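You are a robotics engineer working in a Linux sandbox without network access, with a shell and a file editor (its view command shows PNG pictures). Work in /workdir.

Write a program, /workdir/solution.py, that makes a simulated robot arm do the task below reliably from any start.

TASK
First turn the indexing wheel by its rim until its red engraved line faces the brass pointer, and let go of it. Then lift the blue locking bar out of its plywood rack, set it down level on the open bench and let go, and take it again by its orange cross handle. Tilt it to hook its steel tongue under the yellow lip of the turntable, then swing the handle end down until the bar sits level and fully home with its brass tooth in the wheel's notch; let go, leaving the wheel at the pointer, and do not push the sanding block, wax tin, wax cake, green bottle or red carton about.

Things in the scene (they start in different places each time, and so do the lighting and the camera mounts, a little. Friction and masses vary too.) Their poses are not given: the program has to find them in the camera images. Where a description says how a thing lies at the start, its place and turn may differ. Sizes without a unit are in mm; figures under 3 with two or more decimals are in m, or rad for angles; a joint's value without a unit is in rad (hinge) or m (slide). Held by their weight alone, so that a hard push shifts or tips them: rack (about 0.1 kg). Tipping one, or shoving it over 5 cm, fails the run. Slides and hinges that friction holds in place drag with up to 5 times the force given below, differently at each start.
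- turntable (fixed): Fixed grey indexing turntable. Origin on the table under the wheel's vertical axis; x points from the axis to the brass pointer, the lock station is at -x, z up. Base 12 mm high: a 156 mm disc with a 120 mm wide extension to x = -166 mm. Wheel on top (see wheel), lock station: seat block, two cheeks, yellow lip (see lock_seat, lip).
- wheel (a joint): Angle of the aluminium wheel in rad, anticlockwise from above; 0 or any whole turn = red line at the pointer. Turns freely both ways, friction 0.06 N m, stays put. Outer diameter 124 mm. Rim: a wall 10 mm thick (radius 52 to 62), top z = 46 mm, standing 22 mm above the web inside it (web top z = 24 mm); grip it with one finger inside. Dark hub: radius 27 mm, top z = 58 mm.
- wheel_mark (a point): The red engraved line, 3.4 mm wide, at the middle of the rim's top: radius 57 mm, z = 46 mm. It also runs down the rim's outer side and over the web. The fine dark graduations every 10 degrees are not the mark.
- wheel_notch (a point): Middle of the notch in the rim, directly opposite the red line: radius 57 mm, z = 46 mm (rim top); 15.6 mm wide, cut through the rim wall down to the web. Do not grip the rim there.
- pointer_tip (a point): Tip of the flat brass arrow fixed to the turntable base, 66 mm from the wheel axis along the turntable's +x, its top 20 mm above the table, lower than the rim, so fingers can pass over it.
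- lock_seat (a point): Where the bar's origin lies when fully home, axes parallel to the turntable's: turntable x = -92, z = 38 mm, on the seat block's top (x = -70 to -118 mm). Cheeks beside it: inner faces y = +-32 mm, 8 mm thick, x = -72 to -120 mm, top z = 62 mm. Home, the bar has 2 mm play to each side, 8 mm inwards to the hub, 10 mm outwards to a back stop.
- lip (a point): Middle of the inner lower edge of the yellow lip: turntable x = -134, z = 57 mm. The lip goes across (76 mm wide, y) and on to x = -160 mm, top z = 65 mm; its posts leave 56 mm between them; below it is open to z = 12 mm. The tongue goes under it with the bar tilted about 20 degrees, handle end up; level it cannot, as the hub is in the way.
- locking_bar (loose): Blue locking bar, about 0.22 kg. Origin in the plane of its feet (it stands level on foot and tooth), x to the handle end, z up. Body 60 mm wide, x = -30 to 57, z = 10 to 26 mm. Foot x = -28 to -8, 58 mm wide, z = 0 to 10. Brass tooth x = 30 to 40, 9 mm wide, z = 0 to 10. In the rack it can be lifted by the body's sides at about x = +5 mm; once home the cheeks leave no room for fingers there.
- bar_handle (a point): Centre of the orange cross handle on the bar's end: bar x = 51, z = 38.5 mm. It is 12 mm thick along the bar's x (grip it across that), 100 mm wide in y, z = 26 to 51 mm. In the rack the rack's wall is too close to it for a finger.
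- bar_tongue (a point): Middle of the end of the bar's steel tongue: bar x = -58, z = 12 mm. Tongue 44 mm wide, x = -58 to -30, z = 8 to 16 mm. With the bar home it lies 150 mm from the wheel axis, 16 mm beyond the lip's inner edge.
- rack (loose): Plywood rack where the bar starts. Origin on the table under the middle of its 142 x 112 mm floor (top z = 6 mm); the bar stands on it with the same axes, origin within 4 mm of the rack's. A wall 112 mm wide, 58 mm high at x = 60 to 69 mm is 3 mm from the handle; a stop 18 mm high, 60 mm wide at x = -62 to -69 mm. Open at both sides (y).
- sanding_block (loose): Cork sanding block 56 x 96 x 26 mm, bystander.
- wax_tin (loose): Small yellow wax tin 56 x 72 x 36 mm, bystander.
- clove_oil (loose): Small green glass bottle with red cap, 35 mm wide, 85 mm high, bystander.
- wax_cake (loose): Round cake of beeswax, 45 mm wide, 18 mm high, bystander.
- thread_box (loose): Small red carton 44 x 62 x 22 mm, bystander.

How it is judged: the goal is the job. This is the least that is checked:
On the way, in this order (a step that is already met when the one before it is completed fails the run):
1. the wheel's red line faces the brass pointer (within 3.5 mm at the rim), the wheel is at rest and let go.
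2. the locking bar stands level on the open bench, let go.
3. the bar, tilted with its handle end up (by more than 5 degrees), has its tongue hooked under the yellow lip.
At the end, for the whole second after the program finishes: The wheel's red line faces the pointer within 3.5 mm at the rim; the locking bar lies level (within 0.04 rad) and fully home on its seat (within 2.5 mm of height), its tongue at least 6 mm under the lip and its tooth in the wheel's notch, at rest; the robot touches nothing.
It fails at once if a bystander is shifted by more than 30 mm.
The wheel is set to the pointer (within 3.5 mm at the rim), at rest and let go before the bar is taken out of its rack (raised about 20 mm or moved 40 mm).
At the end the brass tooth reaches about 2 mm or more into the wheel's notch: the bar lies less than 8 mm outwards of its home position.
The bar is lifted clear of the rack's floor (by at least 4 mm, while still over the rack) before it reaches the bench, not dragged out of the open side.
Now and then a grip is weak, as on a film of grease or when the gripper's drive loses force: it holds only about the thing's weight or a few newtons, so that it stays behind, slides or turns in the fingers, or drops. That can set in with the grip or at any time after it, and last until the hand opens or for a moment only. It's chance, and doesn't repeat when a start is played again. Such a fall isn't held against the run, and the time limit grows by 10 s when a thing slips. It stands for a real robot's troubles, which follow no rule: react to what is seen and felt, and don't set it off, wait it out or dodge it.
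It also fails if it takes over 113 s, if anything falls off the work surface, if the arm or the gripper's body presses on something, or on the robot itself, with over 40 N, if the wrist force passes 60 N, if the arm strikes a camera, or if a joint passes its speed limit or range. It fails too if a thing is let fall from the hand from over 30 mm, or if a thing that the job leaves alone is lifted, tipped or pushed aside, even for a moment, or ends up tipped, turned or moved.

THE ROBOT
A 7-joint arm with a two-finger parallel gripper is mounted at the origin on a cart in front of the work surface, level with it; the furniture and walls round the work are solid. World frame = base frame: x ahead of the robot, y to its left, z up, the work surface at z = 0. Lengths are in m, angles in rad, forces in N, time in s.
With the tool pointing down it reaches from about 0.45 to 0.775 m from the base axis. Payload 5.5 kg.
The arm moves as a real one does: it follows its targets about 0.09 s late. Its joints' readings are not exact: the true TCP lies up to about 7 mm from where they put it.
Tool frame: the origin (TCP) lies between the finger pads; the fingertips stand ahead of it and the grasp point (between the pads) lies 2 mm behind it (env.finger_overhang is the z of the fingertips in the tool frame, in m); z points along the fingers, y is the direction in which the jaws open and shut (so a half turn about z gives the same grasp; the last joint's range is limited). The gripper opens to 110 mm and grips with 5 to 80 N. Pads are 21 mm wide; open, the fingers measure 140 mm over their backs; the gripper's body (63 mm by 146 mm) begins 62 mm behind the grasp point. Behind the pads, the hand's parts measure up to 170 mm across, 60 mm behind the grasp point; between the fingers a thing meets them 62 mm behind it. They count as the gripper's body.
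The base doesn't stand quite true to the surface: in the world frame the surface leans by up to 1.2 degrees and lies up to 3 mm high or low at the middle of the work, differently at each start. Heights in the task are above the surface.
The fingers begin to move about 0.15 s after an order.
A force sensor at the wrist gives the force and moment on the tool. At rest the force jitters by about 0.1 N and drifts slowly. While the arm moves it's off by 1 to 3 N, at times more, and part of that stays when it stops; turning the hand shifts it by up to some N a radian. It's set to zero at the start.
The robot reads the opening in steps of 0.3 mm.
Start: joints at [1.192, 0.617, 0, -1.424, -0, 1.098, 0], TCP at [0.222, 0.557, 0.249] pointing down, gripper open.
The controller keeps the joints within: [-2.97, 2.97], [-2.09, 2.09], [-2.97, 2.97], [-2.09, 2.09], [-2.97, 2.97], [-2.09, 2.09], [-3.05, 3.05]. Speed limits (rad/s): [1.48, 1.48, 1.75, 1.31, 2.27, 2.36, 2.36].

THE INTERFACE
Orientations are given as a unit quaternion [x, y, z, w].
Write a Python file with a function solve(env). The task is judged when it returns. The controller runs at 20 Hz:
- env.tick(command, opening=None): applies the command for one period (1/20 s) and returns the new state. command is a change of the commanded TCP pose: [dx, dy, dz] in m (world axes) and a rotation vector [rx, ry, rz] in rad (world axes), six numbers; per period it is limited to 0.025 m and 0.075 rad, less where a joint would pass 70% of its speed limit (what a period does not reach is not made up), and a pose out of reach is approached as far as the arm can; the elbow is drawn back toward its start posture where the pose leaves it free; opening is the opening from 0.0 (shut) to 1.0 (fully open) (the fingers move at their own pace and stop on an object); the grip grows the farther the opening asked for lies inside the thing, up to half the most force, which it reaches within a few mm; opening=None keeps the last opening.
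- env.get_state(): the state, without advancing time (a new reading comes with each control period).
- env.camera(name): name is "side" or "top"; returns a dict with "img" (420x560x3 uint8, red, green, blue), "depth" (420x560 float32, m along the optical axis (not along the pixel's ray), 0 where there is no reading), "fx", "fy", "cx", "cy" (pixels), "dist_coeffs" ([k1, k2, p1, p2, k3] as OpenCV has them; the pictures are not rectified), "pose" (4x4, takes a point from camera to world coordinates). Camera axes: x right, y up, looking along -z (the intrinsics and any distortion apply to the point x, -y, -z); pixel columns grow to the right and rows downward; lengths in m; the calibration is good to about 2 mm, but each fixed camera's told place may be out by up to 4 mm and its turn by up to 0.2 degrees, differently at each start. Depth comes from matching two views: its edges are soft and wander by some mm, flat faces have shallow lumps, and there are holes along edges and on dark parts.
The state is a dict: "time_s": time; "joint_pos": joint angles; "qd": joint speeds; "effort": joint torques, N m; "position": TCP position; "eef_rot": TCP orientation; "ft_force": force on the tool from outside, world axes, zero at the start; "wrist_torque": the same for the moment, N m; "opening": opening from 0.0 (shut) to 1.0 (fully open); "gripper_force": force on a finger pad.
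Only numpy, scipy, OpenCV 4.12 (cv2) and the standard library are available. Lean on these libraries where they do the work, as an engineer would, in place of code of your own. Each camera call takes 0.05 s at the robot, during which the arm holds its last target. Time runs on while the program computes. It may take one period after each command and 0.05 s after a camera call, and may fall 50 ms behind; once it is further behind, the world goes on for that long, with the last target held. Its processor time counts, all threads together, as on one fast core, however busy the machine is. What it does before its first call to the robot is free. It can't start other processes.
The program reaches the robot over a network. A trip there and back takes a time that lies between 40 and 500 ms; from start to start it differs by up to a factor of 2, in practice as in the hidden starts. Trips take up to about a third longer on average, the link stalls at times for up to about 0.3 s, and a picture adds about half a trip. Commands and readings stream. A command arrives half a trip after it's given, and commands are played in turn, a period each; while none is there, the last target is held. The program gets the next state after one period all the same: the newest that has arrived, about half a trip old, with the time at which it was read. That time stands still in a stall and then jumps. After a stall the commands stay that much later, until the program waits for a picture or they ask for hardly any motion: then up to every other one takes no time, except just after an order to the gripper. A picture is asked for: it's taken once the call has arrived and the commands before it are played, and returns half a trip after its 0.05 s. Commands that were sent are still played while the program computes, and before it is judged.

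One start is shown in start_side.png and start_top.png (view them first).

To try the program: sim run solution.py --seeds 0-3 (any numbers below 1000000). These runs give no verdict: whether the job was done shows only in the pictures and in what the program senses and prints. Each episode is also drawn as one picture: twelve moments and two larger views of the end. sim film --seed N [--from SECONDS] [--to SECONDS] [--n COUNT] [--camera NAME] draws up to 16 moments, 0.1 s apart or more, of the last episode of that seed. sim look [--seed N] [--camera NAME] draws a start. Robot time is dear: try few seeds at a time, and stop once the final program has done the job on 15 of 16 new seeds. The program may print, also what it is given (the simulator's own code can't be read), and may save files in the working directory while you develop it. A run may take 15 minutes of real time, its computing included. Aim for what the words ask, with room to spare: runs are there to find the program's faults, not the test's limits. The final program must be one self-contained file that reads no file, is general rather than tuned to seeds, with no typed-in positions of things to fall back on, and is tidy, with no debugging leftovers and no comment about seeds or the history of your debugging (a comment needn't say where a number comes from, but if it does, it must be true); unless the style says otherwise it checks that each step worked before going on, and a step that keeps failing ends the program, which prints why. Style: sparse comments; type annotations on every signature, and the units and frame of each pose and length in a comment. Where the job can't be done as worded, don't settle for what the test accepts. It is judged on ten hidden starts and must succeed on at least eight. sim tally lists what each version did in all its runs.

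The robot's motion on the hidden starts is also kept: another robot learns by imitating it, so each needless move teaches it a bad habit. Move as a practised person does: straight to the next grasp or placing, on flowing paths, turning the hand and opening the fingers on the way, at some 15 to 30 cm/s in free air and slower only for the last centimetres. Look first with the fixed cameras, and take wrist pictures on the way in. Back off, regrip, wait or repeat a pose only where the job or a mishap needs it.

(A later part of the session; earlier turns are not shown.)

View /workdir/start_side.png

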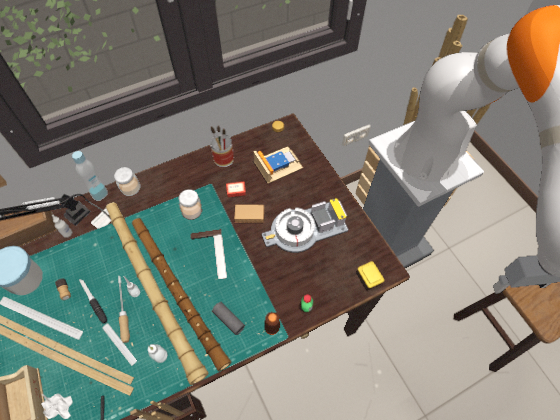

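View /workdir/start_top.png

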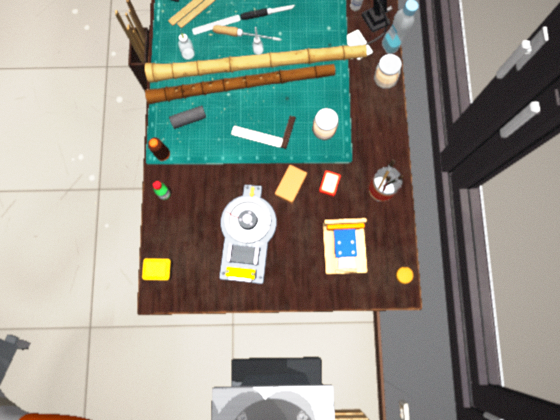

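```bash
cd /workdir && wc -l solution.py && sed -n 1,520p solution.py
```

```bash
cd /workdir && sed -n 520,1100p solution.py
```

```text
1171 solution.py
"""Set the indexing wheel to its pointer, then hook the locking bar under the lip and swing it home.

Lengths are in m and angles in rad unless a comment says otherwise. A pose is a 4x4 matrix.
Frames: world (as the cameras are told), robot (as the joints report it), bench (world, levelled
onto the work surface), table (the turntable's), bar (the locking bar's), tool (the TCP's) and
hand (at the TCP, x along the jaws' travel, z away from the fingertips).
"""
from __future__ import annotations

from dataclasses import dataclass, replace
from itertools import combinations, product
from typing import Any, Callable, Sequence

import cv2
import numpy as np
from numpy.linalg import inv, norm
from scipy import ndimage, optimize
from scipy.spatial.transform import Rotation

Array = np.ndarray
Vector = Array | Sequence[float]
MM = 1e-3
DEG = np.pi / 180
CAMERAS = ("top", "side")
REACH = (0.45, 0.775)  # m from the base axis, tool pointing down


class Failure(Exception):
    """The job cannot go on."""


class Mishap(Exception):
    """A step went wrong; the job goes on after a new look."""


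# ---------------------------------------------------------------- geometry

def pose(xyz: Vector = (0, 0, 0), yaw: float = 0.0, tilt: float = 0.0, roll: float = 0.0) -> Array:
    """Pose at xyz (m, parent frame); a positive tilt raises its x axis."""
    out = np.eye(4)
    out[:3, :3] = Rotation.from_euler("ZYX", [yaw, -tilt, roll]).as_matrix()
    out[:3, 3] = xyz
    return out


def apply(frame: Array, points: Vector) -> Array:
    """Points (m) given in a frame, in its parent frame."""
    return np.asarray(points) @ frame[:3, :3].T + frame[:3, 3]


def shifted(frame: Array, xyz: Vector) -> Array:
    """The pose moved by xyz (m, parent frame)."""
    out = frame.copy()
    out[:3, 3] += xyz
    return out


def raised(frame: Array, height: float) -> Array:
    """The pose moved up by height (m, parent frame)."""
    return shifted(frame, [0, 0, height])


def nudged(frame: Array, twist: Array) -> Array:
    """The pose moved in its own frame by a shift (m) and a rotation vector."""
    step = np.eye(4)
    step[:3, :3], step[:3, 3] = Rotation.from_rotvec(twist[3:]).as_matrix(), twist[:3]
    return frame @ step


def between(a: Array, b: Array, shares: Vector) -> Array:
    """Poses at shares of the way from a to b, in their common frame."""
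    turn = Rotation.from_matrix(b[:3, :3] @ a[:3, :3].T).as_rotvec()
    out = np.tile(a, (len(shares), 1, 1))
    out[:, :3, :3] = Rotation.from_rotvec(np.outer(shares, turn)).as_matrix() @ a[:3, :3]
    out[:, :3, 3] += np.outer(shares, b[:3, 3] - a[:3, 3])
    return out


def apart(a: Array, b: Array) -> tuple[float, float]:
    """Distance (m) and angle between two poses in a common frame."""
    return float(norm(a[:3, 3] - b[:3, 3])), float(Rotation.from_matrix(a[:3, :3].T @ b[:3, :3]).magnitude())


def yaw_of(frame: Array) -> float:
    return float(np.arctan2(frame[1, 0], frame[0, 0]))


def lean_of(frame: Array) -> float:
    return float(np.arccos(np.clip(frame[2, 2], -1, 1)))


def wrap(angle: float | Array) -> float | Array:
    return (angle + np.pi) % (2 * np.pi) - np.pi


def unit(angle: float | Array) -> Array:
    return np.stack([np.cos(angle), np.sin(angle), np.zeros_like(angle)], -1)


# ---------------------------------------------------------------- models

@dataclass
class Prism:
    outline: Array  # m, anticlockwise in the xy plane of its thing's frame
    low: float  # m, z in the same frame
    high: float
    paint: str


def box(x0: float, x1: float, y0: float, y1: float, z0: float, z1: float, paint: str = "") -> Prism:
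    """Bounds in mm, in its thing's frame."""
    return Prism(np.array([[x0, y0], [x1, y0], [x1, y1], [x0, y1]]) * MM, z0 * MM, z1 * MM, paint)


def arc(radius: float, start: float, stop: float, count: int) -> Array:
    """Points (m) on an arc of a radius (mm) about the origin of its thing's frame."""
    return radius * MM * unit(np.linspace(start, stop, count))[:, :2]


def disc(radius: float, z0: float, z1: float, paint: str) -> Prism:
    """Sizes in mm, about the z axis of its thing's frame."""
    return Prism(arc(radius, 0, 2 * np.pi, 33)[:-1], z0 * MM, z1 * MM, paint)


def skin(boxes: list[Prism], face: str, spacing: float = 8 * MM) -> Array:
    """Points (m, the thing's frame) spread over the "low" or "high" faces of boxes."""
    points = []
    for p in boxes:
        xs, ys = (np.linspace(a, b, 2 + int((b - a) / spacing)) for a, b in zip(p.outline.min(0), p.outline.max(0)))
        points += [[x, y, getattr(p, face)] for x in xs for y in ys]
    return np.array(points)


def turntable_prisms() -> list[Prism]:
    """In the table frame."""
    half = np.vstack([[108 * MM, 24 * MM], arc(78, 18 * DEG, 130 * DEG, 12), [-166 * MM, 60 * MM]])
    base = np.vstack([half, half[::-1] * [1, -1]])
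    rim = np.vstack([arc(62, 0, 2 * np.pi, 33), arc(52, 2 * np.pi, 0, 33)])
    return [Prism(base, 0, 12 * MM, "base"), disc(62, 12, 24, "wheel"), Prism(rim, 24 * MM, 46 * MM, "wheel"),
            disc(27, 24, 58, "hub"), disc(13, 58, 61, "cap"), box(-118, -70, -32, 32, 12, 38, "seat"),
            box(-120, -72, 32, 40, 12, 62, "cheek"), box(-120, -72, -40, -32, 12, 62, "cheek"),
            box(-160, -134, 28, 38, 12, 57, "post"), box(-160, -134, -38, -28, 12, 57, "post"),
            box(-160, -134, -38, 38, 57, 65, "lip"), box(70, 102, -5, 5, 12, 20, "pointer")]


TURNTABLE = turntable_prisms()
BODY = box(-30, 57, -30, 30, 10, 26, "body")  # bar frame, as are the next five
HANDLE = box(45, 57, -50, 50, 26, 51, "handle")
BAR = [box(-28, -8, -29, 29, 0, 10, "foot"), box(-58, -30, -22, 22, 8, 16, "tongue"), BODY, HANDLE]
RACK = [box(-71, 71, -56, 56, -6, 0, "ply"), box(60, 69, -56, 56, 0, 52, "ply"), box(-69, -62, -30, 30, 0, 12, "ply")]
BAR_UNDERSIDE = skin(BAR + [box(30, 40, -4.5, 4.5, 0, 10)], "low")
BAR_SURFACE = np.vstack([BAR_UNDERSIDE, skin(BAR, "high")])
HOUSING = np.array([[-24.5, -73, -136.5], [24.5, 73, -68]]) * MM  # tool frame: the gripper's box as pictured


class Model:
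    """The faces of a stack of prisms, in the order in which to paint them for a camera above."""

    def __init__(self, prisms: list[Prism]) -> None:
        levels = sorted({z for p in prisms for z in (p.low, p.high)})
        faces, normals, kinds = [], [], []
        for low, high in zip(levels, levels[1:]):
            for p in (p for p in prisms if p.low <= low and high <= p.high):
                for a, b in zip(p.outline, np.roll(p.outline, -1, 0)):
                    facing = np.arctan2(a[0] - b[0], b[1] - a[1])
                    faces.append(np.array([[*a, low], [*b, low], [*b, high], [*a, high]]))
                    normals.append(unit(facing))
                    kinds.append(f"{p.paint} {round(facing / (45 * DEG)) % 8}")
            for p in (p for p in prisms if p.high == high):
                faces.append(np.c_[p.outline, np.full(len(p.outline), high)])
                normals.append([0, 0, 1])
                kinds.append(f"{p.paint} top")
        self.points = np.vstack(faces)  # m, the thing's frame
        self.starts = np.cumsum([0] + [len(face) for face in faces])
        self.normals = np.array(normals)
        self.labels = (np.unique(kinds, return_inverse=True)[1] + 1).tolist()

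    def paint(self, view: View, frame: Array, corner: Array, size: Array, zoom: int) -> Array:
        """Face labels (0: background) in a window of the view, enlarged by zoom; the pose is in the view's frame."""
        pixels = (view.project(apply(frame, self.points)) - corner + 0.5) * zoom - 0.5
        pixels = np.round(pixels * 16).astype(np.int32)
        sight = apply(inv(frame), view.pose[:3, 3]) - self.points[self.starts[:-1]]
        canvas = np.zeros(size[::-1] * zoom, np.uint8)
        for i in np.flatnonzero((sight * self.normals).sum(1) > 0):
            cv2.fillPoly(canvas, [pixels[self.starts[i]:self.starts[i + 1]]], self.labels[i], shift=4)
        return canvas


# ---------------------------------------------------------------- vision

@dataclass
class View:
    """A picture. Points (m) go in and come out in the frame in which its pose is given."""
    img: Array
    depth: Array  # m along the optical axis
    matrix: Array
    distortion: Array
    pose: Array  # of the camera, with OpenCV's axes

    @staticmethod
    def of(shot: dict[str, Any]) -> View:
        """In the world frame."""
        matrix = np.array([[shot["fx"], 0, shot["cx"]], [0, shot["fy"], shot["cy"]], [0, 0, 1]])
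        return View(shot["img"].astype(np.float32), shot["depth"], matrix, np.asarray(shot["dist_coeffs"], float),
                    np.asarray(shot["pose"]) @ np.diag([1.0, -1, -1, 1]))

    def project(self, points: Array) -> Array:
        local = apply(inv(self.pose), points)
        flat = cv2.projectPoints(local.reshape(-1, 3), np.zeros(3), np.zeros(3), self.matrix, self.distortion)[0]
        return flat.reshape(*local.shape[:-1], 2)

    def lift(self, pixels: Array, depth: Array) -> Array:
        rays = cv2.undistortPoints(pixels.reshape(-1, 1, 2).astype(float), self.matrix, self.distortion)[:, 0]
        return apply(self.pose, np.c_[rays, np.ones(len(rays))] * np.reshape(depth, (-1, 1)))

    def window(self, points: Array, margin: int = 0) -> tuple[Array, Array]:
        """Corner and size (pixels) of the part of the picture that covers the points."""
        pixels = self.project(points)
        limit = np.array(self.depth.shape[::-1])
        corner = np.clip(pixels.min(0).astype(int) - margin, 0, limit - 8)
        return corner, np.clip(pixels.max(0).astype(int) + margin + 1, corner + 8, limit) - corner

    def cloud(self, bounds: Array) -> tuple[Array, Array]:
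        """Points and their colours in the part of the picture that covers the bounds."""
        corner, size = self.window(bounds)
        rows, columns = np.nonzero(self.depth[corner[1]:corner[1] + size[1], corner[0]:corner[0] + size[0]])
        rows, columns = rows + corner[1], columns + corner[0]
        return self.lift(np.c_[columns, rows], self.depth[rows, columns]), self.img[rows, columns]

    def behind_arm(self, corner: Array, size: Array) -> Array:
        """Mask of a window's pixels at or next to something higher than any thing of the job."""
        columns, rows = np.meshgrid(*(np.arange(c, c + n) for c, n in zip(corner, size)))
        depth = self.depth[rows, columns]
        height = self.lift(np.stack([columns, rows], -1), depth)[:, 2].reshape(depth.shape)
        return ndimage.binary_dilation((height > 0.135) & (depth > 0), iterations=4)

    def sample(self, image: Array, points: Array) -> Array:
        """An image of the picture's size, read at a 2D array of points."""
        return cv2.remap(image, self.project(points).astype(np.float32), None, cv2.INTER_LINEAR)


CELL = 4 * MM
GRID_SHAPE = np.array([130, 260])
GRID_ORIGIN = np.array([0.32, -0.52])  # m, bench frame: the map covers what the arm can reach ahead of it
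GRID_CORNERS = np.array([[*(GRID_ORIGIN + CELL * GRID_SHAPE * k), 0] for k in product((0, 1), (0, 1))])
MIDDLE = np.array([np.mean(REACH), 0.0])  # m, world frame
PLANAR = (0, 1, 5)  # parts of a twist
HINGED = (0, 1, 4, 5)
SPATIAL = (0, 1, 2, 3, 4, 5)


def fit_surface(points: Array) -> Array:
    """Slopes in x and y, and height (m) at the middle of the work, from points in the world frame."""
    points = points[(np.abs(points[:, 2]) < 0.04) & (norm(points[:, :2], axis=1) < REACH[1])]
    terms = np.c_[points[:, :2] - MIDDLE, np.ones(len(points))]
    plane = np.array([0, 0, np.median(points[:, 2])])
    for band in np.array([15, 10, 8, 7, 7, 7]) * MM:
        near = np.abs(points[:, 2] - terms @ plane) < band
        plane = np.linalg.lstsq(terms[near], points[near, 2], rcond=None)[0]
    return plane


def height_map(points: Array) -> Array:
    """Mean height (m) round each cell of the grid, NaN where nothing is seen; points in the bench frame."""
    points = points[np.abs(points[:, 2] - 0.1) < 0.13]
    edges = [origin + CELL * (np.arange(n + 1) - 0.5) for origin, n in zip(GRID_ORIGIN, GRID_SHAPE)]
    total, count = (cv2.blur(np.histogram2d(points[:, 0], points[:, 1], edges, weights=w)[0], (3, 3))
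                    for w in (points[:, 2], None))
    return np.where(count > 0.05, total / np.maximum(count, 0.05), np.nan).astype(np.float32)


def stamp(heights: Array, prisms: list[Prism], frame: Array) -> None:
    """Draw upright prisms into a height map (m); their pose is relative to its first cell."""
    for p in sorted(prisms, key=lambda p: p.high):
        outline = apply(frame, np.c_[p.outline, np.full(len(p.outline), p.high)])
        cv2.fillPoly(heights, [np.round(outline[:, 1::-1] / CELL * 16).astype(np.int32)], outline[0, 2], shift=4)


def spot_turntable(heights: Array) -> Array:
    """Rough pose of the turntable in the bench frame, from the height map (m)."""
    half = 46  # cells
    padded = np.pad(np.clip(np.nan_to_num(heights), 0, 0.07), half)
    best = (np.inf, np.eye(4))
    for yaw in np.arange(-180, 180, 6) * DEG:
        template = np.zeros((2 * half + 1, 2 * half + 1), np.float32)
        stamp(template, TURNTABLE, pose([half * CELL, half * CELL, 0], yaw))
        template = cv2.blur(template, (3, 3))
        x, y, w, h = cv2.boundingRect((template > MM).astype(np.uint8))
        misfits = cv2.matchTemplate(padded, template[y:y + h, x:x + w], cv2.TM_SQDIFF) / (template ** 2).sum()
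        misfit, _, (column, row), _ = cv2.minMaxLoc(misfits)
        if misfit < best[0]:
            best = misfit, pose([*(GRID_ORIGIN + CELL * np.array([row - y, column - x])), 0], yaw)
    if best[0] > 0.4:
        raise Failure("the turntable is not to be seen")
    return best[1]


def compare(model: Model, view: View, frame: Array, steps: Array) -> tuple[Array, Array]:
    """How the model, each face in the colour that suits it best, changes with small twists of its pose
    (in the view's frame), and how it differs from the picture; both weighted against outliers."""
    zoom = 4
    corner, size = view.window(apply(frame, model.points), 7)
    image = view.img[corner[1]:corner[1] + size[1], corner[0]:corner[0] + size[0]]
    seen, labels = np.unique(model.paint(view, frame, corner, size, zoom), return_inverse=True)
    pixel = np.arange(size.prod()).reshape(size[::-1]).repeat(zoom, 0).repeat(zoom, 1)
    cover = np.bincount(pixel.ravel() * len(seen) + labels.ravel(), minlength=size.prod() * len(seen)) / zoom ** 2
    cover = np.atleast_3d(cv2.GaussianBlur(cover.reshape(*size[::-1], -1).astype(np.float32), (3, 3), 0.7))
    inside = (cover[..., 0] < 0.999) & ~view.behind_arm(corner, size)
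    if inside.sum() < 150:
        return np.zeros((1, len(steps))), np.zeros(1)
    outside = ndimage.binary_erosion(cover[..., 0] > 0.999, np.ones((2, 2))).astype(np.float32)
    ground = cv2.GaussianBlur(image * outside[..., None], (13, 13), 2)[inside]
    ground /= cv2.GaussianBlur(outside, (13, 13), 2)[inside][:, None] + 1e-6
    shares, target = cover[inside][:, 1:], image[inside] - cover[inside][:, :1] * ground
    weight = np.ones((len(target), 1), np.float32)
    for _ in range(2):
        normal = shares.T @ (weight * shares) + 1e-3 * np.eye(len(seen) - 1)
        colours = np.clip(np.linalg.solve(normal, shares.T @ (weight * target)), 0, 280)
        error = target - shares @ colours
        weight = 1 / (1 + (error ** 2).mean(1, keepdims=True) / 30 ** 2)
    palette = np.tile(np.float32([0, 0, 0, 1]), (1, 256, 1))  # the last channel is the background's share
    palette[0, seen[1:]] = np.c_[colours, np.zeros(len(colours))]

    def render(twist: Array) -> Array:
        fine = cv2.LUT(cv2.merge([model.paint(view, nudged(frame, twist), corner, size, zoom)] * 4), palette)
        soft = cv2.GaussianBlur(cv2.resize(fine, tuple(size), interpolation=cv2.INTER_AREA), (3, 3), 0.7)[inside]
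        return soft[:, :3] + soft[:, 3:] * ground

    root = np.sqrt(weight)
    return np.stack([(root * (render(s) - render(-s)) / 2).ravel() for s in steps], 1), (root * error).ravel()


def fit_model(model: Model, views: list[View], frame: Array, axes: Sequence[int], rounds: int) -> Array:
    """Refine a pose, in the views' frame, until the model matches the pictures."""
    lever = np.abs(model.points).max()
    steps = np.diag([1, 1, 1, 1 / lever, 1 / lever, 1 / lever])[list(axes)] * 1.2 * MM
    for _ in range(rounds):
        slopes, errors = zip(*(compare(model, view, frame, steps) for view in views))
        change = np.linalg.lstsq(np.vstack(slopes), np.concatenate(errors), rcond=None)[0]
        frame = nudged(frame, 1.4 * np.clip(change, -3, 3) @ steps)
        if np.abs(change).max() < 0.08:
            break
    return frame


def read_wheel(views: list[View]) -> float | None:
    """Angle of the red line from the pointer, or None if no view (table frame) shows it."""
    step = 0.5 * DEG
    angles = np.arange(-np.pi, np.pi - step / 2, step)
    stations = np.array([[r, 24] for r in range(33, 50, 2)] + [[r, 46] for r in range(54, 61, 2)]) * MM  # radius, z
    points = unit(angles) * stations[:, 0, None, None] + stations[:, 1, None, None] * [0, 0, 1]
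    profile = np.zeros(len(angles))
    for view in views:
        if view.behind_arm(*view.window(points[-1])).mean() > 0.1:
            continue
        red, green, blue = np.moveaxis(view.sample(view.img, points), -1, 0)
        redness = red - (green + blue) / 2
        strip = np.clip(redness - np.median(redness), -10, 100).mean(0)
        profile += strip - ndimage.grey_opening(strip, 41, mode="wrap")  # keeps narrow things only
    near = ndimage.gaussian_filter1d(profile, 4, mode="wrap").argmax() + np.arange(-16, 17)
    weights = profile.take(near, mode="wrap")
    if weights.max() < 12:
        return None
    return wrap(angles[0] + step * np.average(near, weights=np.clip(weights - 0.25 * weights.max(), 0, None)))


def housing_edges(view: View, tool: Array) -> tuple[Array, Array]:
    """Points (m) on the gripper housing's edges that face the camera, and their directions; the view's frame."""
    facing = (apply(inv(tool), view.pose[:3, 3]) - HOUSING) * [[-1], [1]] > 0
    points, directions = [], []
    for along, i, j in product(range(3), range(2), range(2)):
        a, b = (along + 1) % 3, (along + 2) % 3
        if facing[i, a] or facing[j, b]:
            line = np.zeros((48 if along == 1 else 24, 3))
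            line[:, along] = np.linspace(HOUSING[0, along] + 4 * MM, HOUSING[1, along] - 4 * MM, len(line))
            line[:, a], line[:, b] = HOUSING[i, a], HOUSING[j, b]
            points.append(apply(tool, line))
            directions.append(np.tile(tool[:3, along], (len(line), 1)))
    return np.vstack(points), np.vstack(directions)


def locate_hand(view: View, tool: Array) -> Array | None:
    """Shift (m) from the reported tool pose to where the view shows the hand, all in the view's frame."""
    points, directions = housing_edges(view, tool)
    pixels = view.project(points)
    nearest = cv2.erode(np.where(view.depth > 0, view.depth, 9).astype(np.float32), np.ones((5, 5)))
    cover = view.lift(pixels, view.sample(nearest, points[None])[0])
    clear = apply(inv(tool), cover)[:, 2] > HOUSING[0, 2] - 25 * MM
    if clear.sum() < 40:
        return None
    tangents = (view.project(points + MM * directions) - pixels)[clear]
    across = 0.8 * tangents[:, ::-1] * [1, -1] / norm(tangents, axis=1, keepdims=True)
    image = np.log(cv2.GaussianBlur(view.img, (3, 3), 0.6) + 30)
    offset = np.zeros(2)  # pixels
    for span, count in ((7, 29), (0.5, 11)):
        trials = offset + np.array(list(product(np.linspace(-span, span, count), repeat=2)))
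        left, right = (cv2.remap(image, np.float32(pixels[clear] + trials[:, None] + side), None, cv2.INTER_CUBIC)
                       for side in (across, -across))
        offset = trials[np.sqrt(np.abs(left - right).mean(2) + 0.02).mean(1).argmax()]

    # The outline gives the line of sight to the hand; the housing's flat top gives the distance along it.
    middle = points[clear].mean(0)
    depth = apply(inv(view.pose), middle)[2]
    shift = view.lift(view.project(middle) + offset, depth)[0] - middle
    sight = middle - view.pose[:3, 3]
    cloud = view.cloud(points)[0]
    for band in (20 * MM, 12 * MM, 9 * MM):
        x, y, z = (apply(inv(tool), cloud - shift) - [0, 0, HOUSING[0, 2]]).T
        top = (np.abs(x) < 15 * MM) & (np.abs(np.abs(y) - 56 * MM) < 9 * MM) & (np.abs(z) < band)
        if top.sum() < 15:
            return None
        shift += sight * np.median(z[top]) / (sight @ tool[:3, 2])
    return shift


def distance_to(part: Prism, points: Array) -> Array:
    """Signed distance (m) of points from a box, in its thing's frame."""
    gaps = np.maximum(np.r_[part.outline.min(0), part.low] - points, points - np.r_[part.outline.max(0), part.high])
    return norm(np.maximum(gaps, 0), axis=1) + np.minimum(gaps.max(1), 0)


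def spot_bar(points: Array, colours: Array, postures: Sequence[Vector]) -> Array:
    """Rough pose of the bar from its blue and orange points (m), trying each tilt and roll; the table frame."""
    red, green, blue = colours.T
    low = np.abs(points[:, 2] - 0.06) < 0.07
    body = points[low & (blue > 1.8 * red + 10) & (blue > 1.25 * green)]
    if len(body) < 40:
        raise Failure("the locking bar is not to be seen")
    crowd = (norm(body[::5, None] - body[::5], axis=2) < 45 * MM).sum(1)
    body = body[norm(body - body[::5][crowd.argmax()], axis=1) < 80 * MM]
    centre = np.median(body, 0)
    orange = (red > 100) & (blue < 0.33 * red) & (np.abs(green / (red + 1) - 0.56) < 0.19)
    handle = points[low & orange & (points[:, 2] > 20 * MM) & (norm(points - centre, axis=1) < 80 * MM)]
    if len(handle) < 15:
        raise Failure("the locking bar's handle is not to be seen")
    heading = np.median(handle, 0) - centre
    body, handle = body[::1 + len(body) // 250], handle[::1 + len(handle) // 150]

    def misfit(twist: Array, start: Array) -> Array:
        back = inv(nudged(start, twist))
        return np.r_[distance_to(BODY, apply(back, body)), distance_to(HANDLE, apply(back, handle)), 0.01 * twist[:3]]

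    best = (np.inf, np.eye(4))
    for tilt, roll in postures:
        start = pose(centre, np.arctan2(heading[1], heading[0]), tilt, roll) @ pose([-8 * MM, 0, -26 * MM])
        fit = optimize.least_squares(misfit, np.zeros(6), args=(start,), loss="cauchy", f_scale=4 * MM,
                                     x_scale=[1, 1, 1, 20, 20, 20], max_nfev=20)
        bar = nudged(start, fit.x)
        cost = fit.cost * (1 + 0.15 * lean_of(bar))
        if cost < best[0]:
            best = cost, bar
    return best[1]


class Scene:
    """What the fixed cameras show at the start. Poses and points (m) are in the table frame."""

    def __init__(self, shots: dict[str, dict[str, Any]]) -> None:
        raw = {name: View.of(shot) for name, shot in shots.items()}
        planes = {name: fit_surface(view.cloud(GRID_CORNERS)[0]) for name, view in raw.items()}
        slope_x, slope_y, _ = np.mean(list(planes.values()), 0)
        bench = pose([*MIDDLE, 0], 0, slope_x, slope_y) @ pose([*-MIDDLE, 0])  # world frame
        # Each camera's depth is scaled so that it puts the work surface at z = 0.
        self.scales = {name: view.pose[2, 3] / (view.pose[2, 3] - planes[name][2]) for name, view in raw.items()}
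        level = {name: replace(view, pose=inv(bench) @ view.pose, depth=view.depth * self.scales[name])
                 for name, view in raw.items()}
        points, colours = level["top"].cloud(GRID_CORNERS)  # bench frame
        heights = height_map(points)
        rough, model = spot_turntable(heights), Model(TURNTABLE)
        found = {name: fit_model(model, [view], rough, PLANAR, 9) for name, view in level.items()}  # bench frame
        yaw = yaw_of(rough) + np.mean([wrap(yaw_of(frame) - yaw_of(rough)) for frame in found.values()])
        # Each camera is tied to the turntable as it sees it, which cancels its mounting error there.
        self.cameras = {name: inv(pose(found[name][:3, 3], yaw)) @ view.pose for name, view in level.items()}
        self.table = bench @ pose(np.mean([frame[:3, 3] for frame in found.values()], 0), yaw)  # world frame
        self.grid = pose([*-GRID_ORIGIN, 0]) @ pose(found["top"][:3, 3], yaw)  # the table relative to the first cell
        self.bounds = apply(inv(self.table), GRID_CORNERS)

        views = [self.view(name, shot) for name, shot in shots.items()]
        self.wheel = read_wheel(views)
        rough = spot_bar(*self.cloud(views), [(0, 0)])
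        self.racked = fit_model(Model(BAR + RACK), views, pose([*rough[:2, 3], 6 * MM], yaw_of(rough)), PLANAR, 6)

        flat = np.abs(points[:, 2]) < 8 * MM
        bare = np.median(colours[flat & (norm(points[:, :2], axis=1) < REACH[1])], 0)
        marked = np.isfinite(height_map(points[flat & ((colours - bare).max(1) > 55)]))
        taken = ndimage.binary_opening(marked | ~(heights < 10 * MM), np.ones((2, 2)))
        self.mapped = np.isfinite(heights)
        heights = np.where(taken, 1.15 * np.nan_to_num(heights), 0).astype(np.float32)  # depth rounds tops off
        stamp(heights, [box(-80, 80, -64, 64, -6, -6)], self.grid @ self.racked)
        stamp(heights, TURNTABLE, self.grid)
        self.others = ndimage.maximum_filter(heights, 5)  # m, heights of all but bar and rack, widened
        stamp(heights, RACK, self.grid @ self.racked)
        self.heights = heights  # m, of everything but the bar
        self.room = ndimage.distance_transform_edt(np.pad(~taken & (heights < MM), 1))[1:-1, 1:-1] * CELL  # m
        self.headroom = ndimage.distance_transform_edt(heights < 78 * MM) * CELL  # m to the nearest tall thing

    def view(self, name: str, shot: dict[str, Any]) -> View:
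        view = View.of(shot)
        return replace(view, pose=self.cameras[name], depth=view.depth * self.scales[name])

    def cloud(self, views: list[View]) -> tuple[Array, ...]:
        return tuple(np.vstack(part) for part in zip(*(view.cloud(self.bounds) for view in views)))

    def cells(self, points: Array) -> tuple[Array, ...]:
        cells = np.round(apply(self.grid, points)[..., :2] / CELL).astype(int)
        return tuple(np.moveaxis(np.clip(cells, 0, GRID_SHAPE - 1), -1, 0))

    def obstacles(self, bar: Array | None) -> Array:
        """Height map (m) with the bar at a pose, or without it, everything widened by two cells."""
        heights = self.heights.copy()
        if bar is not None:
            points = apply(bar, BAR_SURFACE)
            np.maximum.at(heights, self.cells(points), points[:, 2])
        return ndimage.maximum_filter(heights, 5)

    def find_bar(self, views: list[View]) -> Array:
        """Pose of the bar, however it has come to lie."""
        postures = np.array([(0, 0), (50, 0), (-70, 0), (0, 70), (0, -70), (0, 180)]) * DEG
        points, colours = self.cloud(views)
        new = (points[:, 2] > self.others[self.cells(points)] + 6 * MM) | (colours[:, 2] > colours[:, 0])
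```

```text
        new = (points[:, 2] > self.others[self.cells(points)] + 6 * MM) | (colours[:, 2] > colours[:, 0])
        bar = spot_bar(points[new], colours[new], postures)
        if in_station(bar):  # its heel is on the seat then, and the lip may hide its tongue
            heel = pose([*apply(bar, HEEL)[:2], HOME[2, 3]], yaw_of(bar), np.arcsin(bar[2, 0]) / 2)
            parts = [replace(p, outline=p.outline - HEEL[:2]) for p in (BODY, HANDLE)]
            return fit_model(Model(parts), views, heel, HINGED, 10) @ pose(-HEEL)
        bar = fit_model(Model(BAR), views, bar, SPATIAL, 10)
        floor = float(np.median(self.heights[self.cells(apply(bar, BAR_UNDERSIDE))]))
        if lean_of(bar) < 7 * DEG and floor < 7 * MM and bar[2, 3] < floor + 6 * MM:
            return fit_model(Model(BAR), views, pose([*bar[:2, 3], floor], yaw_of(bar)), PLANAR, 5)
        return bar

    def free_spot(self, start: Array, goal: Array) -> Array:
        """Bar pose on the open bench, with room for both grasps, little out of the way between two poses."""
        origins = apply(inv(self.grid), np.argwhere(self.room[::2, ::2] > 36 * MM) * 2 * CELL @ np.eye(2, 3))
        half = (-58, 0), (-58, 22), (-30, 30), (2, 55), (26, 55), (45, 50), (57, 50), (57, 30), (86, 10)  # mm, bar frame
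        outline = np.array([[x, side * y, 0] for side in (-1, 1) for x, y in half]) * MM
        detour = norm(origins - start[:3, 3], axis=1) + norm(origins - goal[:3, 3], axis=1)
        best = (np.inf, start)
        for yaw in np.arange(-90, 91, 10) * DEG:
            turn = pose(yaw=yaw)
            room = self.room[self.cells(origins[:, None] + apply(turn, outline))].min(1)
            grasps = origins[:, None] + apply(turn, [BY_BODY.hand[:3, 3], BY_HANDLE.hand[:3, 3]])
            radius = norm(apply(self.table, grasps)[..., :2], axis=2)
            fits = (room > 11 * MM) & (self.headroom[self.cells(grasps)].min(1) > 0.1)
            fits &= (radius.min(1) > REACH[0]) & (radius.max(1) < REACH[1] - 0.04)
            turning = abs(wrap(yaw - yaw_of(start))) + abs(wrap(yaw - yaw_of(goal)))
            cost = np.where(fits, detour + 0.1 * turning + 8 * np.maximum(36 * MM - room, 0), np.inf)
            if cost.size and cost.min() < best[0]:
                best = cost.min(), pose(origins[cost.argmin()], yaw)
        if best[0] == np.inf:
            raise Failure("there is no room on the bench for the bar")
        return best[1]


# ---------------------------------------------------------------- the arm

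TOOL = pose(yaw=90 * DEG, roll=np.pi)  # the tool in the hand frame
PERIOD = 0.05  # s
STROKE = 110.45 * MM  # between the pads at opening 1
GRIP_STIFFNESS = 35e3  # N for each m that the opening is asked inside a thing
FIRM = 55.0  # N; more than the gripper gives, so that an empty grip shows in the opening
TRAVEL = 0.27  # m/s
TURN_RATE = 1.35  # rad/s
JOINT_RATES = np.array([0.53, 0.85, 0.7, 1.3, 1.45])  # rad/s, joints 1, 2, 4, 6 and 7: below where moves are cut short
SHOULDER, UPPER_ARM, FOREARM, WRIST = 0.36, 0.42, 0.40, 0.273  # m: a height, two lengths, TCP to wrist


@dataclass
class Waypoint:
    hand: Array  # pose, table frame
    speed: float = TRAVEL  # m/s on the way to it
    gap: float | None = None  # m, the opening to ask for on the way to it
    lead: float = np.inf  # m that the commands may run ahead of the readings


def posture(hands: Array) -> Array:
    """Joints 1, 2, 4, 6 and 7, roughly (4 and 6 up to sign and offset), along hand poses in the robot frame."""
    x, y, z = (hands[:, :3, 3] + WRIST * hands[:, :3, 2] - [0, 0, SHOULDER]).T
    span = np.sqrt(x * x + y * y + z * z)
    elbow = np.arccos(np.clip((span ** 2 - UPPER_ARM ** 2 - FOREARM ** 2) / (2 * UPPER_ARM * FOREARM), -1, 1))
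    shoulder = np.arccos(z / span) - elbow / 2
    base = np.arctan2(y, x)
    last = base + np.pi / 2 - np.unwrap(np.arctan2(hands[:, 1, 0], hands[:, 0, 0]))
    return np.c_[base, shoulder, elbow, shoulder + elbow, last]


class Arm:
    """Streams hand poses and reads the robot's state, both in the table frame (m, N, N m)."""

    def __init__(self, env: Any, table: Array) -> None:
        self.env = env
        self.table = table  # robot frame
        self.state = env.get_state()
        self.command = self.table @ self.measured  # hand pose, robot frame
        self.gap = STROKE  # m, the opening asked for

    @property
    def measured(self) -> Array:
        tool = np.eye(4)
        tool[:3, :3], tool[:3, 3] = Rotation.from_quat(self.state["eef_rot"]).as_matrix(), self.state["position"]
        return inv(self.table) @ tool @ inv(TOOL)

    @property
    def target(self) -> Array:
        return inv(self.table) @ self.command

    @property
    def force(self) -> Array:
        return self.state["ft_force"] @ self.table[:3, :3]

    @property
    def torque(self) -> Array:
        return self.state["wrist_torque"] @ self.table[:3, :3]

    @property
    def width(self) -> float:
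        return self.state["opening"] * STROKE

    @property
    def lag(self) -> float:
        """How far (m) the last reading is behind the last command, a turn counting as at 50 mm radius."""
        distance, angle = apart(self.measured, self.target)
        return distance + 0.05 * angle

    def step(self, hand: Array | None = None) -> None:
        goal = self.command if hand is None else self.table @ hand
        turn = Rotation.from_matrix(goal[:3, :3] @ self.command[:3, :3].T).as_rotvec()
        self.state = self.env.tick(np.r_[goal[:3, 3] - self.command[:3, 3], turn], self.gap / STROKE)
        self.command = goal

    def wait(self, seconds: float, until: Callable[[], bool] = bool) -> bool:
        for _ in range(round(seconds / PERIOD)):
            if until():
                return True
            self.step()
        return until()

    def settle(self) -> None:
        """Let the arm arrive in free air; if the controller cut a move short, go on from where it is."""
        if not self.wait(1.5, lambda: self.lag < 0.7 * MM):
            self.command = self.table @ self.measured

    def reaches(self, hand: Array) -> bool:
        return 0.4 < posture((self.table @ hand)[None])[0, 2] < 2.03

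    def links(self, hand: Array) -> Array:
        """Points along the arm with its hand at a pose."""
        base, shoulder = posture((self.table @ hand)[None])[0, :2]
        elbow = UPPER_ARM * np.sin(shoulder) * unit(base) + [0, 0, SHOULDER + UPPER_ARM * np.cos(shoulder)]
        joints = [*apply(inv(self.table), [[0, 0, SHOULDER], elbow]), apply(hand, [0, 0, WRIST]), hand[:3, 3]]
        return np.vstack([np.linspace(a, b, 8) for a, b in zip(joints, joints[1:])])

    def nearer_grasp(self, hand: Array, motion: Array) -> Array:
        """The hand pose or its half turn: the nearer one that leaves the last joint room for a motion after it."""
        def cost(option: Array) -> float:
            shares = np.linspace(0, 1, 5)
            path = np.concatenate([between(self.target, option, shares), between(option, motion @ option, shares)])
            last = posture(self.table @ path)[:, 4]
            last += 2 * np.pi * round((self.state["joint_pos"][6] - last[0]) / (2 * np.pi))
            return apart(self.target, option)[1] + 20 * max(np.abs(last[4:]).max() - 2.7, 0)

        return min((hand, hand @ pose(yaw=np.pi)), key=cost)

    def plan(self, waypoints: list[Waypoint]) -> tuple[Array, Array]:
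        """One hand pose a period, corners and changes of speed blended, and the waypoint that each heads for."""
        pieces = 4
        poses = [self.target[None]]
        for waypoint in waypoints:
            poses.append(between(poses[-1][-1], waypoint.hand, np.arange(1, pieces + 1) / pieces))
        poses = np.concatenate(poses)
        turns = Rotation.from_matrix(poses[:, :3, :3])
        spans = np.max([norm(np.diff(poses[:, :3, 3], axis=0), axis=1) / np.repeat([w.speed for w in waypoints], pieces),
                        (turns[1:] * turns[:-1].inv()).magnitude() / TURN_RATE,
                        (np.abs(np.diff(posture(self.table @ poses), axis=0)) / JOINT_RATES).max(1)], 0)
        times = np.r_[0, np.cumsum(spans + 1e-6)]
        quats = turns.as_quat()
        quats[1:] *= np.cumprod(np.sign((quats[1:] * quats[:-1]).sum(1)))[:, None]
        window = np.hanning(11)[1:-1] / np.hanning(11).sum()
        ticks = np.arange(2 - len(window), times[-1] / PERIOD + len(window)) * PERIOD
        track = np.array([np.convolve(np.interp(ticks, times, column), window, "valid")
                          for column in np.c_[poses[:, :3, 3], quats].T]).T
        out = np.tile(np.eye(4), (len(track), 1, 1))
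        out[:, :3, 3], out[:, :3, :3] = track[:, :3], Rotation.from_quat(track[:, 3:]).as_matrix()
        return out, np.searchsorted(times[pieces:-1:pieces], np.convolve(ticks, window, "valid"))

    def move(self, waypoints: list[Waypoint], stop: Callable[[], bool] = bool) -> bool:
        """Follow the waypoints. False if stop ended the move."""
        hands, heading = self.plan(waypoints)
        progress, passed, brake = -1.0, 0, 1.0
        for _ in range(4 * len(hands) + 40):
            index = min(int(progress + 1), len(hands) - 1)
            for waypoint in waypoints[passed:heading[index] + 1]:
                self.gap = self.gap if waypoint.gap is None else waypoint.gap
            passed = heading[index]
            if brake < 1 or stop():
                brake -= 0.25 if waypoints[passed].speed == TRAVEL else 1
            if brake <= 0 or progress == len(hands) - 1:
                return brake == 1
            progress = min(progress + brake * np.clip(3 * (1 - self.lag / waypoints[passed].lead), 0, 1), len(hands) - 1)
            index = int(np.clip(progress, 0, len(hands) - 2))
            self.step(between(hands[index], hands[index + 1], [max(progress - index, 0)])[0])
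        return False


# ---------------------------------------------------------------- the job

@dataclass
class Grasp:
    hand: Array  # pose, bar frame
    width: float  # m, of the part gripped
    gap: float  # m, the opening with which to approach and leave
    light: float  # N, a grip that still holds but lets the bar yield when it meets the bench

    def opening(self, force: float) -> float:
        """The opening (m) to ask for to grip with a force (N)."""
        return self.width - force / GRIP_STIFFNESS


BY_BODY = Grasp(pose([13 * MM, 0, 23 * MM], 90 * DEG), 60 * MM, 78 * MM, 7.0)
BY_HANDLE = Grasp(pose([51 * MM, 0, 45 * MM]), 12 * MM, 32 * MM, 12.0)
RIM_RADIUS = 56.65 * MM  # of the TCP with flat pads on both sides of the rim
RIM_WIDTH = 10.5 * MM  # between those pads
RIM_GAP = 23 * MM  # the opening that puts the inner finger between hub and rim
RIM_HEIGHT = 45 * MM  # of the TCP, table frame
TIP_OFFSET = np.array([1.3, -0.6, 0]) * MM  # robot frame: mean of the fingertips as felt less as seen from the housing
WHEEL_TOLERANCE = 1.8 * DEG
HEEL = np.array([-28 * MM, 0, 0])  # bar frame: the foot's outer edge
HOME = pose([-92 * MM, 0, 38 * MM])  # bar pose, table frame
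ENTRY = -93 * MM  # table x of the heel when the tilted bar's tongue just passes the lip on its way down
ATTEMPTS = 5


def in_station(bar: Array) -> bool:
    """Whether the bar (pose, table frame) lies along the seat between the cheeks."""
    x, y, z = apply(bar, HEEL)
    return -140 * MM < x < -72 * MM and abs(y) < 7 * MM and z < HOME[2, 3] + 10 * MM and bar[1, 1] > np.cos(12 * DEG)


def is_home(bar: Array) -> bool:
    """Whether the bar (pose, table frame) is home, as far as the cameras can tell."""
    handle = BY_HANDLE.hand[:3, 3]
    miss = np.abs(apply(bar, handle) - apply(raised(HOME, -2 * MM), handle))  # let go, it rests on the rim
    return in_station(bar) and lean_of(bar) < 7 * DEG and miss[0] < 6 * MM and miss[2] < 5 * MM


class Job:
    """Poses and points (m) are in the table frame."""

    def __init__(self, env: Any) -> None:
        self.env = env
        self.scene = Scene({name: env.camera(name) for name in CAMERAS})
        if self.scene.wheel is None:
            raise Failure("the wheel's red line is not to be seen")
        self.arm = Arm(env, self.scene.table)
        self.wheel = self.scene.wheel
        self.bar = self.scene.racked  # where the bar was last seen, held or put
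        self.spot = self.scene.free_spot(self.bar, HOME)
        self.held: Grasp | None = None
        self.unloaded = np.zeros(3)  # N, the wrist force just before the last grasp
        self.hand_seen = False
        self.sideways = 0.0  # m, table y of the middle between the cheeks as felt
        self.tilt = next((tilt for tilt in np.arange(18, 12, -1) * DEG
                          if self.arm.reaches(self.on_heel(ENTRY, 0, tilt) @ BY_HANDLE.hand)), 12 * DEG)

    def run(self) -> None:
        self.set_wheel(BY_BODY)
        grasp, benched = BY_BODY, False
        for _ in range(ATTEMPTS):
            try:
                if benched and in_station(self.bar) and abs(self.wheel) < WHEEL_TOLERANCE:
                    self.take(BY_HANDLE, careful=True)
                    self.carry(self.way_out())
                    self.arm.settle()
                else:
                    self.take(grasp, careful=True)
                    self.set_down()
                    benched = True
                    if grasp.width != BY_BODY.width:  # only a grip on its sides tells exactly where the bar stands
                        raise Mishap("the bar is back on the bench")
                    if abs(self.wheel) >= WHEEL_TOLERANCE:
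                        self.set_wheel(BY_HANDLE)
                    self.take(BY_HANDLE, careful=False)
                    self.bring_over_seat()
                self.lock()
            except Mishap as mishap:
                print(f"Looking again: {mishap}.")
                self.put_back()
            self.survey()
            if is_home(self.bar) and abs(self.wheel) < 1.5 * WHEEL_TOLERANCE:
                print("The bar is home and the wheel is at the pointer.")
                return
            grasp = self.choose_grasp()
        raise Failure(f"the bar is not home after {ATTEMPTS} attempts")

    # ---- looking and travelling

    def look(self, *names: str) -> list[View]:
        self.arm.wait(0.1)
        views = [self.scene.view(name, self.env.camera(name)) for name in names]
        self.arm.step()
        self.arm.settle()
        return views

    def hand_underside(self, gap: float) -> Array:
        """Points (m, hand frame) on the fingertips and under the housing, at an opening (m)."""
        tip, face = -self.env.finger_overhang / MM, gap / 2 / MM
        return skin([box(face, face + 15, -11, 11, tip, 0), box(-face - 15, -face, -11, 11, tip, 0),
                     box(-73, 73, -25, 25, 62, 136)], "low")

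    def route(self, start: Array, goal: Array, gap: float | None = None) -> list[Waypoint]:
        """A taut arc between two hand poses over whatever stands between, changing the opening (m) on the way."""
        points = np.vstack([self.hand_underside(g) for g in np.linspace(self.arm.gap, gap or self.arm.gap, 3)])
< truncated lines 294-297 >
...np.linspace(0, 1, 21))
        swept = np.stack([apply(hand, points) for hand in hands])
        needed = np.maximum((heights[self.scene.cells(swept)] + 14 * MM - swept[..., 2]).max(1), 0)
        lifts = needed.copy()
        for i, j in combinations(range(len(hands)), 2):
            lifts[i:j + 1] = np.maximum(lifts[i:j + 1], np.linspace(needed[i], needed[j], j - i + 1))
        path = [Waypoint(raised(hand, lift)) for hand, lift in zip(hands, lifts)] + [Waypoint(goal)]
        path[1].gap = gap
        return path

    def transit(self, goal: Array, gap: float | None = None) -> list[Waypoint]:
        """The empty hand's way to a pose: out along the fingers, then over everything."""
        here = self.arm.target
        if here[2, 3] > 0.15:
            return self.route(here, goal, gap)
        out = here @ pose([0, 0, 22 * MM])
        return [Waypoint(out, 0.18)] + self.route(out, goal, gap)

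    def stand_clear(self, points: Array) -> None:
        """Move the hand, no farther than needed, out of both cameras' sight of the points."""
        arm = self.arm
        eyes = np.array([camera[:3, 3] for camera in self.scene.cameras.values()])
        lines = np.linspace(eyes[:, None], points[None], 40).reshape(-1, 3)
        here = arm.table @ arm.target
        bearing = np.arctan2(here[1, 3], here[0, 3])
        best = (np.inf, arm.target)
        for radius, turn in product((0.48, 0.54, 0.6), np.arange(-1.2, 1.2, 0.05) - bearing):
            place = apply(inv(arm.table), radius * unit(bearing + turn))
            cell = self.scene.cells(place)
            if self.scene.headroom[cell] > 0.11 and (turn > 0 or self.scene.mapped[cell]):
                hand = pose([*place[:2], 0.14], yaw_of(arm.target) + turn)
                blocked = max(0.13 - norm(lines[:, None] - arm.links(hand), axis=2).min(), 0)
                cost = apart(hand, arm.target)[0] + 20 * blocked
                if cost < best[0]:
                    best = cost, hand
        arm.move(self.transit(best[1]))

    def survey(self) -> None:
        """Look where the bar lies and, if it is near enough to have knocked the wheel, how that stands."""
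        for _ in range(2):
            expected = apply(self.bar, [0, 0, 26 * MM])
            near = norm(expected[:2]) < 0.17
            self.stand_clear(np.array([expected, [30 * MM, 0, 40 * MM]] if near else [expected]))
            views = self.look(*CAMERAS)
            self.bar = self.scene.find_bar(views)
            if near and (wheel := read_wheel(views)) is not None:
                self.wheel = wheel
            if all(view.behind_arm(*view.window(apply(self.bar, BAR_SURFACE))).mean() < 0.25 for view in views):
                return

    # ---- the wheel

    def set_wheel(self, next_grasp: Grasp) -> None:
        """Turn the wheel to the pointer, and check it from above the next grasp."""
        for _ in range(ATTEMPTS):
            wheel = None
            if self.turn_wheel():
                self.hover(next_grasp)
                views = self.look("side")
                wheel = read_wheel(views)
                if wheel is None or abs(wheel) > 0.8 * WHEEL_TOLERANCE:
                    wheel = read_wheel(views + self.look("top"))
            if wheel is None:
                self.stand_clear(np.zeros((1, 3)))
                wheel = read_wheel(self.look(*CAMERAS))
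            if wheel is None:
                raise Failure("the wheel's red line is not to be seen")
            self.wheel = wheel
            if abs(wheel) < WHEEL_TOLERANCE:
                return
            print(f"Turning again: the wheel is {wheel / DEG:.1f} degrees off.")
        raise Failure("the wheel does not come to the pointer")

    def choose_rim_point(self) -> float:
        """Angle at which to take the rim for a single stroke, clear of the notch and the lock station."""
        starts = np.arange(-120, 121, 5) * DEG
        fits = (np.abs(starts - self.wheel) < 121 * DEG) & (np.abs(wrap(starts - self.wheel - np.pi)) > 35 * DEG)
        eye = self.scene.cameras["side"][:3, 3]
        end_on = np.abs(np.cos(starts - np.arctan2(eye[1], eye[0])))  # the camera should see the hand's long side
        lateral = np.abs(np.sin(starts - self.wheel / 4))  # the stroke should feel the axis across the seat
        travel = norm(RIM_RADIUS * unit(starts) - self.arm.target[:3, 3], axis=1)
        cost = 5 * np.maximum(end_on - 0.72, 0) + 0.3 * end_on - lateral + 4 * travel
        return float(starts[np.where(fits, cost, np.inf).argmin()])

    def see_hand(self) -> None:
        """Tie the robot's readings to the turntable by a picture of the hand just above it."""
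        for _ in range(3):
            shift = locate_hand(self.look("side")[0], self.arm.target @ TOOL)
            if shift is not None and norm(shift) < 22 * MM:
                self.arm.table = shifted(self.arm.table @ pose(-shift), -TIP_OFFSET)
                self.hand_seen = True
                return
        raise Failure("the hand is not to be seen")

    def turn_wheel(self) -> bool:
        """Take the rim, turn the wheel back by its angle and let go. False if the grip was felt to fail."""
        arm = self.arm
        start = self.choose_rim_point()
        grasp = arm.nearer_grasp(pose(RIM_RADIUS * unit(start) + [0, 0, RIM_HEIGHT], start), pose(yaw=-self.wheel))
        hover = shifted(grasp, 4 * MM * unit(start) + [0, 0, 46 * MM])  # outwards until the tips are past the hub
        arm.move(self.transit(hover, RIM_GAP))
        if not self.hand_seen:
            self.see_hand()
        arm.settle()
        rest = arm.force
        arm.move([Waypoint(raised(hover, -22 * MM), 0.12), Waypoint(raised(grasp, 15 * MM), 0.05), Waypoint(grasp, 0.06)])

        # Each reading with a pad on the rim tells where the axis lies along the jaws; least squares joins them.
        information, evidence = np.eye(2) / (2 * MM) ** 2, np.zeros(2)
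        axis, read_at = np.zeros(3), -1.0

        def follow(turn: float) -> None:
            nonlocal information, evidence, read_at
            hand, load = arm.measured, arm.force - rest
            outward = hand[:2, 0] * np.sign(hand[:2, 0] @ hand[:2, 3])
            push = load[:2] @ outward
            slack = max(arm.width - RIM_WIDTH, 0) / 2
            if arm.state["time_s"] > read_at and (abs(push) > 4 or slack < 0.3 * MM):
                offset = outward @ hand[:2, 3] - RIM_RADIUS + np.sign(push) * slack + push / 50e3
                information = information + np.outer(outward, outward) / (0.5 * MM) ** 2
                evidence = evidence + outward * offset / (0.5 * MM) ** 2
                axis[2] += 0.4 * (hand[2, 3] + load[2] / 150e3 - RIM_HEIGHT - axis[2])
            read_at = arm.state["time_s"]
            axis[:2] += np.clip(np.linalg.solve(information, evidence) - axis[:2], -0.5 * MM, 0.5 * MM)
            arm.step(pose(axis, turn) @ grasp)

        def close(gap: float, shut: float) -> bool:
            arm.gap = gap
            for _ in range(30):
                follow(0)
                if arm.width < shut and abs(arm.force - rest).max() < 12:
                    return True
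            return False

        firm = close(RIM_WIDTH + 4 * MM, RIM_GAP - 3 * MM) and close(RIM_WIDTH - 1.5 * MM, RIM_WIDTH + MM)
        count = round((0.5 + abs(self.wheel) / 1.0) / PERIOD)
        rates = np.minimum(np.minimum(np.arange(1, count + 1), np.arange(count, 0, -1)), 10)
        for tick, share in enumerate(np.cumsum(rates) / rates.sum()):
            firm = firm and (tick < 3 or arm.state["gripper_force"] > 10) and norm(arm.force - rest) < 40
            if not firm:
                break
            beside = axis @ unit(start + 90 * DEG) / RIM_RADIUS  # the rim was taken this far round from where meant
            follow(-share * (self.wheel + beside))
        arm.gap = RIM_GAP - 3 * MM
        arm.wait(0.25)
        arm.table = arm.table @ pose([*axis[:2], 0])
        return firm

    # ---- the bar

    def on_heel(self, x: float, height: float, tilt: float) -> Array:
        """Bar pose between the cheeks with its heel at x, a height above the seat (both m)."""
        return pose([x, self.sideways, HOME[2, 3] + height], tilt=tilt) @ pose(-HEEL)

    def hand_for(self, grasp: Grasp) -> Array:
        """Hand pose for a grasp of the bar where it lies."""
        goal = self.spot if grasp.width == BY_BODY.width else HOME
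        return self.arm.nearer_grasp(self.bar @ grasp.hand, goal @ inv(self.bar))

    def hover(self, grasp: Grasp) -> None:
        above = self.hand_for(grasp) @ pose([0, 0, 45 * MM])
        if not np.allclose(self.arm.target, above, atol=MM):
            self.arm.move(self.transit(above, grasp.gap))

    def choose_grasp(self) -> Grasp:
        """The most upright grasp with room for the fingers on the bar as it lies, by its sides if possible."""
        heights = self.scene.obstacles(None)
        options = []
        for angle in np.arange(-45, 46, 15) * DEG:
            for offset in np.array([0, -10, 10, -20]) * MM:
                side = pose([offset, 0, -4 * MM]) @ BY_BODY.hand @ pose(roll=angle) @ pose([0, 0, 4 * MM])
                options.append((0.3 * abs(angle) + 10 * abs(offset), replace(BY_BODY, hand=side)))
            for offset in np.array([0, -15, 15, -30, 30]) * MM:
                cross = pose([0, offset, 6 * MM * abs(np.sin(angle)) + MM]) @ BY_HANDLE.hand @ pose(roll=angle)
                options.append((0.6 + 0.3 * abs(angle) + 10 * abs(offset), replace(BY_HANDLE, hand=cross)))
        for _, grasp in sorted(options, key=lambda option: option[0] + lean_of(self.bar @ option[1].hand)):
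            hand = self.bar @ grasp.hand
            points = apply(hand, self.hand_underside(grasp.gap) + np.linspace(0, [0, 0, 45 * MM], 6)[:, None])
            clear = (points[..., 2] - heights[self.scene.cells(points)]).min() > 5 * MM
            if clear and lean_of(hand) < 52 * DEG and self.arm.reaches(hand) and self.arm.reaches(self.spot @ grasp.hand):
                return grasp
        raise Failure("the bar lies so that the hand cannot take it")

    def take(self, grasp: Grasp, careful: bool) -> None:
        arm = self.arm
        hand = self.hand_for(grasp)
        if careful:
            self.hover(grasp)
            arm.settle()
            path = []
        else:
            path = self.transit(hand @ pose([0, 0, 26 * MM]), grasp.gap)
        arm.move(path + [Waypoint(hand @ pose([0, 0, 10 * MM]), 0.14), Waypoint(hand, 0.06)])
        for _ in range(3):
            arm.gap = grasp.opening(FIRM)
            arm.wait(0.25)
            self.unloaded = arm.force
            arm.wait(1.5, lambda: arm.width < grasp.width + MM)
            if arm.wait(0.25, lambda: arm.state["gripper_force"] > 20) and abs(arm.width - grasp.width) < MM:
                self.held = replace(grasp, hand=inv(self.bar) @ hand)
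                return
            missed = abs(arm.width - grasp.width) > MM
            self.let_go(grasp)
            if missed:
                raise Mishap("the fingers did not close on the bar")
            print("Gripping again: the grip is weak.")
            arm.wait(1.0, lambda: arm.width > grasp.width + 4 * MM)
        raise Mishap("the grip stays weak")

    def let_go(self, grasp: Grasp) -> None:
        self.held = None
        self.arm.gap = grasp.gap
        self.arm.wait(0.2)

    def check_grip(self) -> bool:
        """Whether the bar is still between the fingers, keeping track of where it is."""
        arm = self.arm
        pressing = arm.state["gripper_force"] > 0.6
        if arm.width < self.held.width - (MM if pressing else 0.5 * MM):
            return False
        if pressing:
            self.bar = arm.measured @ inv(self.held.hand)
        return True

    def carry(self, path: list[Waypoint], touched: Callable[[], bool] = bool, limit: float = 25.0) -> bool:
        """Move with the bar in hand. False if touched ended the move; the wrist may feel up to limit (N)."""
        def stop() -> bool:
            return not self.check_grip() or norm(self.arm.force - self.unloaded) > limit or touched()

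        done = self.arm.move(path, stop)
        if not self.check_grip():
            self.let_go(self.held)
            raise Mishap("the bar slipped out of the fingers")
        if not done and not touched():
            raise Mishap("the bar met something")
        return done

    def way_out(self) -> list[Waypoint]:
        """The first part of a lift: out from under the lip, away from the rack's wall, or straight up."""
        grasp = self.held.hand
        bar = self.arm.target @ inv(grasp)
        if in_station(bar):
            x, _, z = apply(bar, HEEL)
            height = max(z - HOME[2, 3], 0)
            tilted = self.on_heel(x, height + MM, max(lean_of(bar), 11 * DEG))
            return [Waypoint(tilted @ grasp, 0.04), Waypoint(self.on_heel(ENTRY, height + 6 * MM, self.tilt) @ grasp, 0.04)]
        path = [Waypoint(raised(bar, 10 * MM) @ grasp, 0.08)]
        distance, angle = apart(bar, self.scene.racked)
        if distance < 8 * MM and angle < 8 * DEG:
            path.append(Waypoint(bar @ pose([-18 * MM, 0, 25 * MM]) @ grasp, 0.16))
        return path

    def set_down(self) -> None:
        """Carry the bar to its spot, lower it with a light grip until the bench bears it, and let go."""
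        arm, grasp = self.arm, self.held
        down = self.spot @ grasp.hand
        path = self.way_out()
        path += self.route(path[-1].hand, raised(down, 20 * MM))
        easing = next(i for i, waypoint in enumerate(path) if apart(waypoint.hand, down)[0] < 45 * MM)
        path[max(easing, len(path) - 6)].gap = grasp.opening(grasp.light)
        if grasp.width == BY_BODY.width:
            path += [Waypoint(raised(down, 5 * MM), 0.06), Waypoint(raised(down, -2.5 * MM), 0.022)]
        else:  # held by the handle, the bar wedges the jaws instead of sliding in them
            path.append(Waypoint(raised(down, 12 * MM), 0.03))

        def bearing(force: float) -> bool:
            return arm.force[2] - self.unloaded[2] > force

        def landed() -> bool:
            height = apart(arm.measured, down)[0]
            return height < 45 * MM and arm.gap > grasp.opening(FIRM) and bearing(3 if height < 6 * MM else 7)

        self.carry(path, landed)
        arm.wait(1.0, lambda: landed() or arm.lag < 0.3 * MM)
        if not bearing(-0.8):
            self.carry([Waypoint(raised(down, -6.5 * MM), 0.007, lead=2 * MM)], lambda: bearing(-0.8))
        felt = bearing(-0.8) and arm.state["gripper_force"] > 0.6 and apart(arm.measured, down)[0] < 7.5 * MM
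        if felt:
            self.bar = self.spot
        self.let_go(grasp)
        if not felt:
            raise Mishap("the bar did not stand on the bench as expected")

    def put_back(self) -> None:
        """After a mishap, bring a bar that is still in the hand back to the bench."""
```

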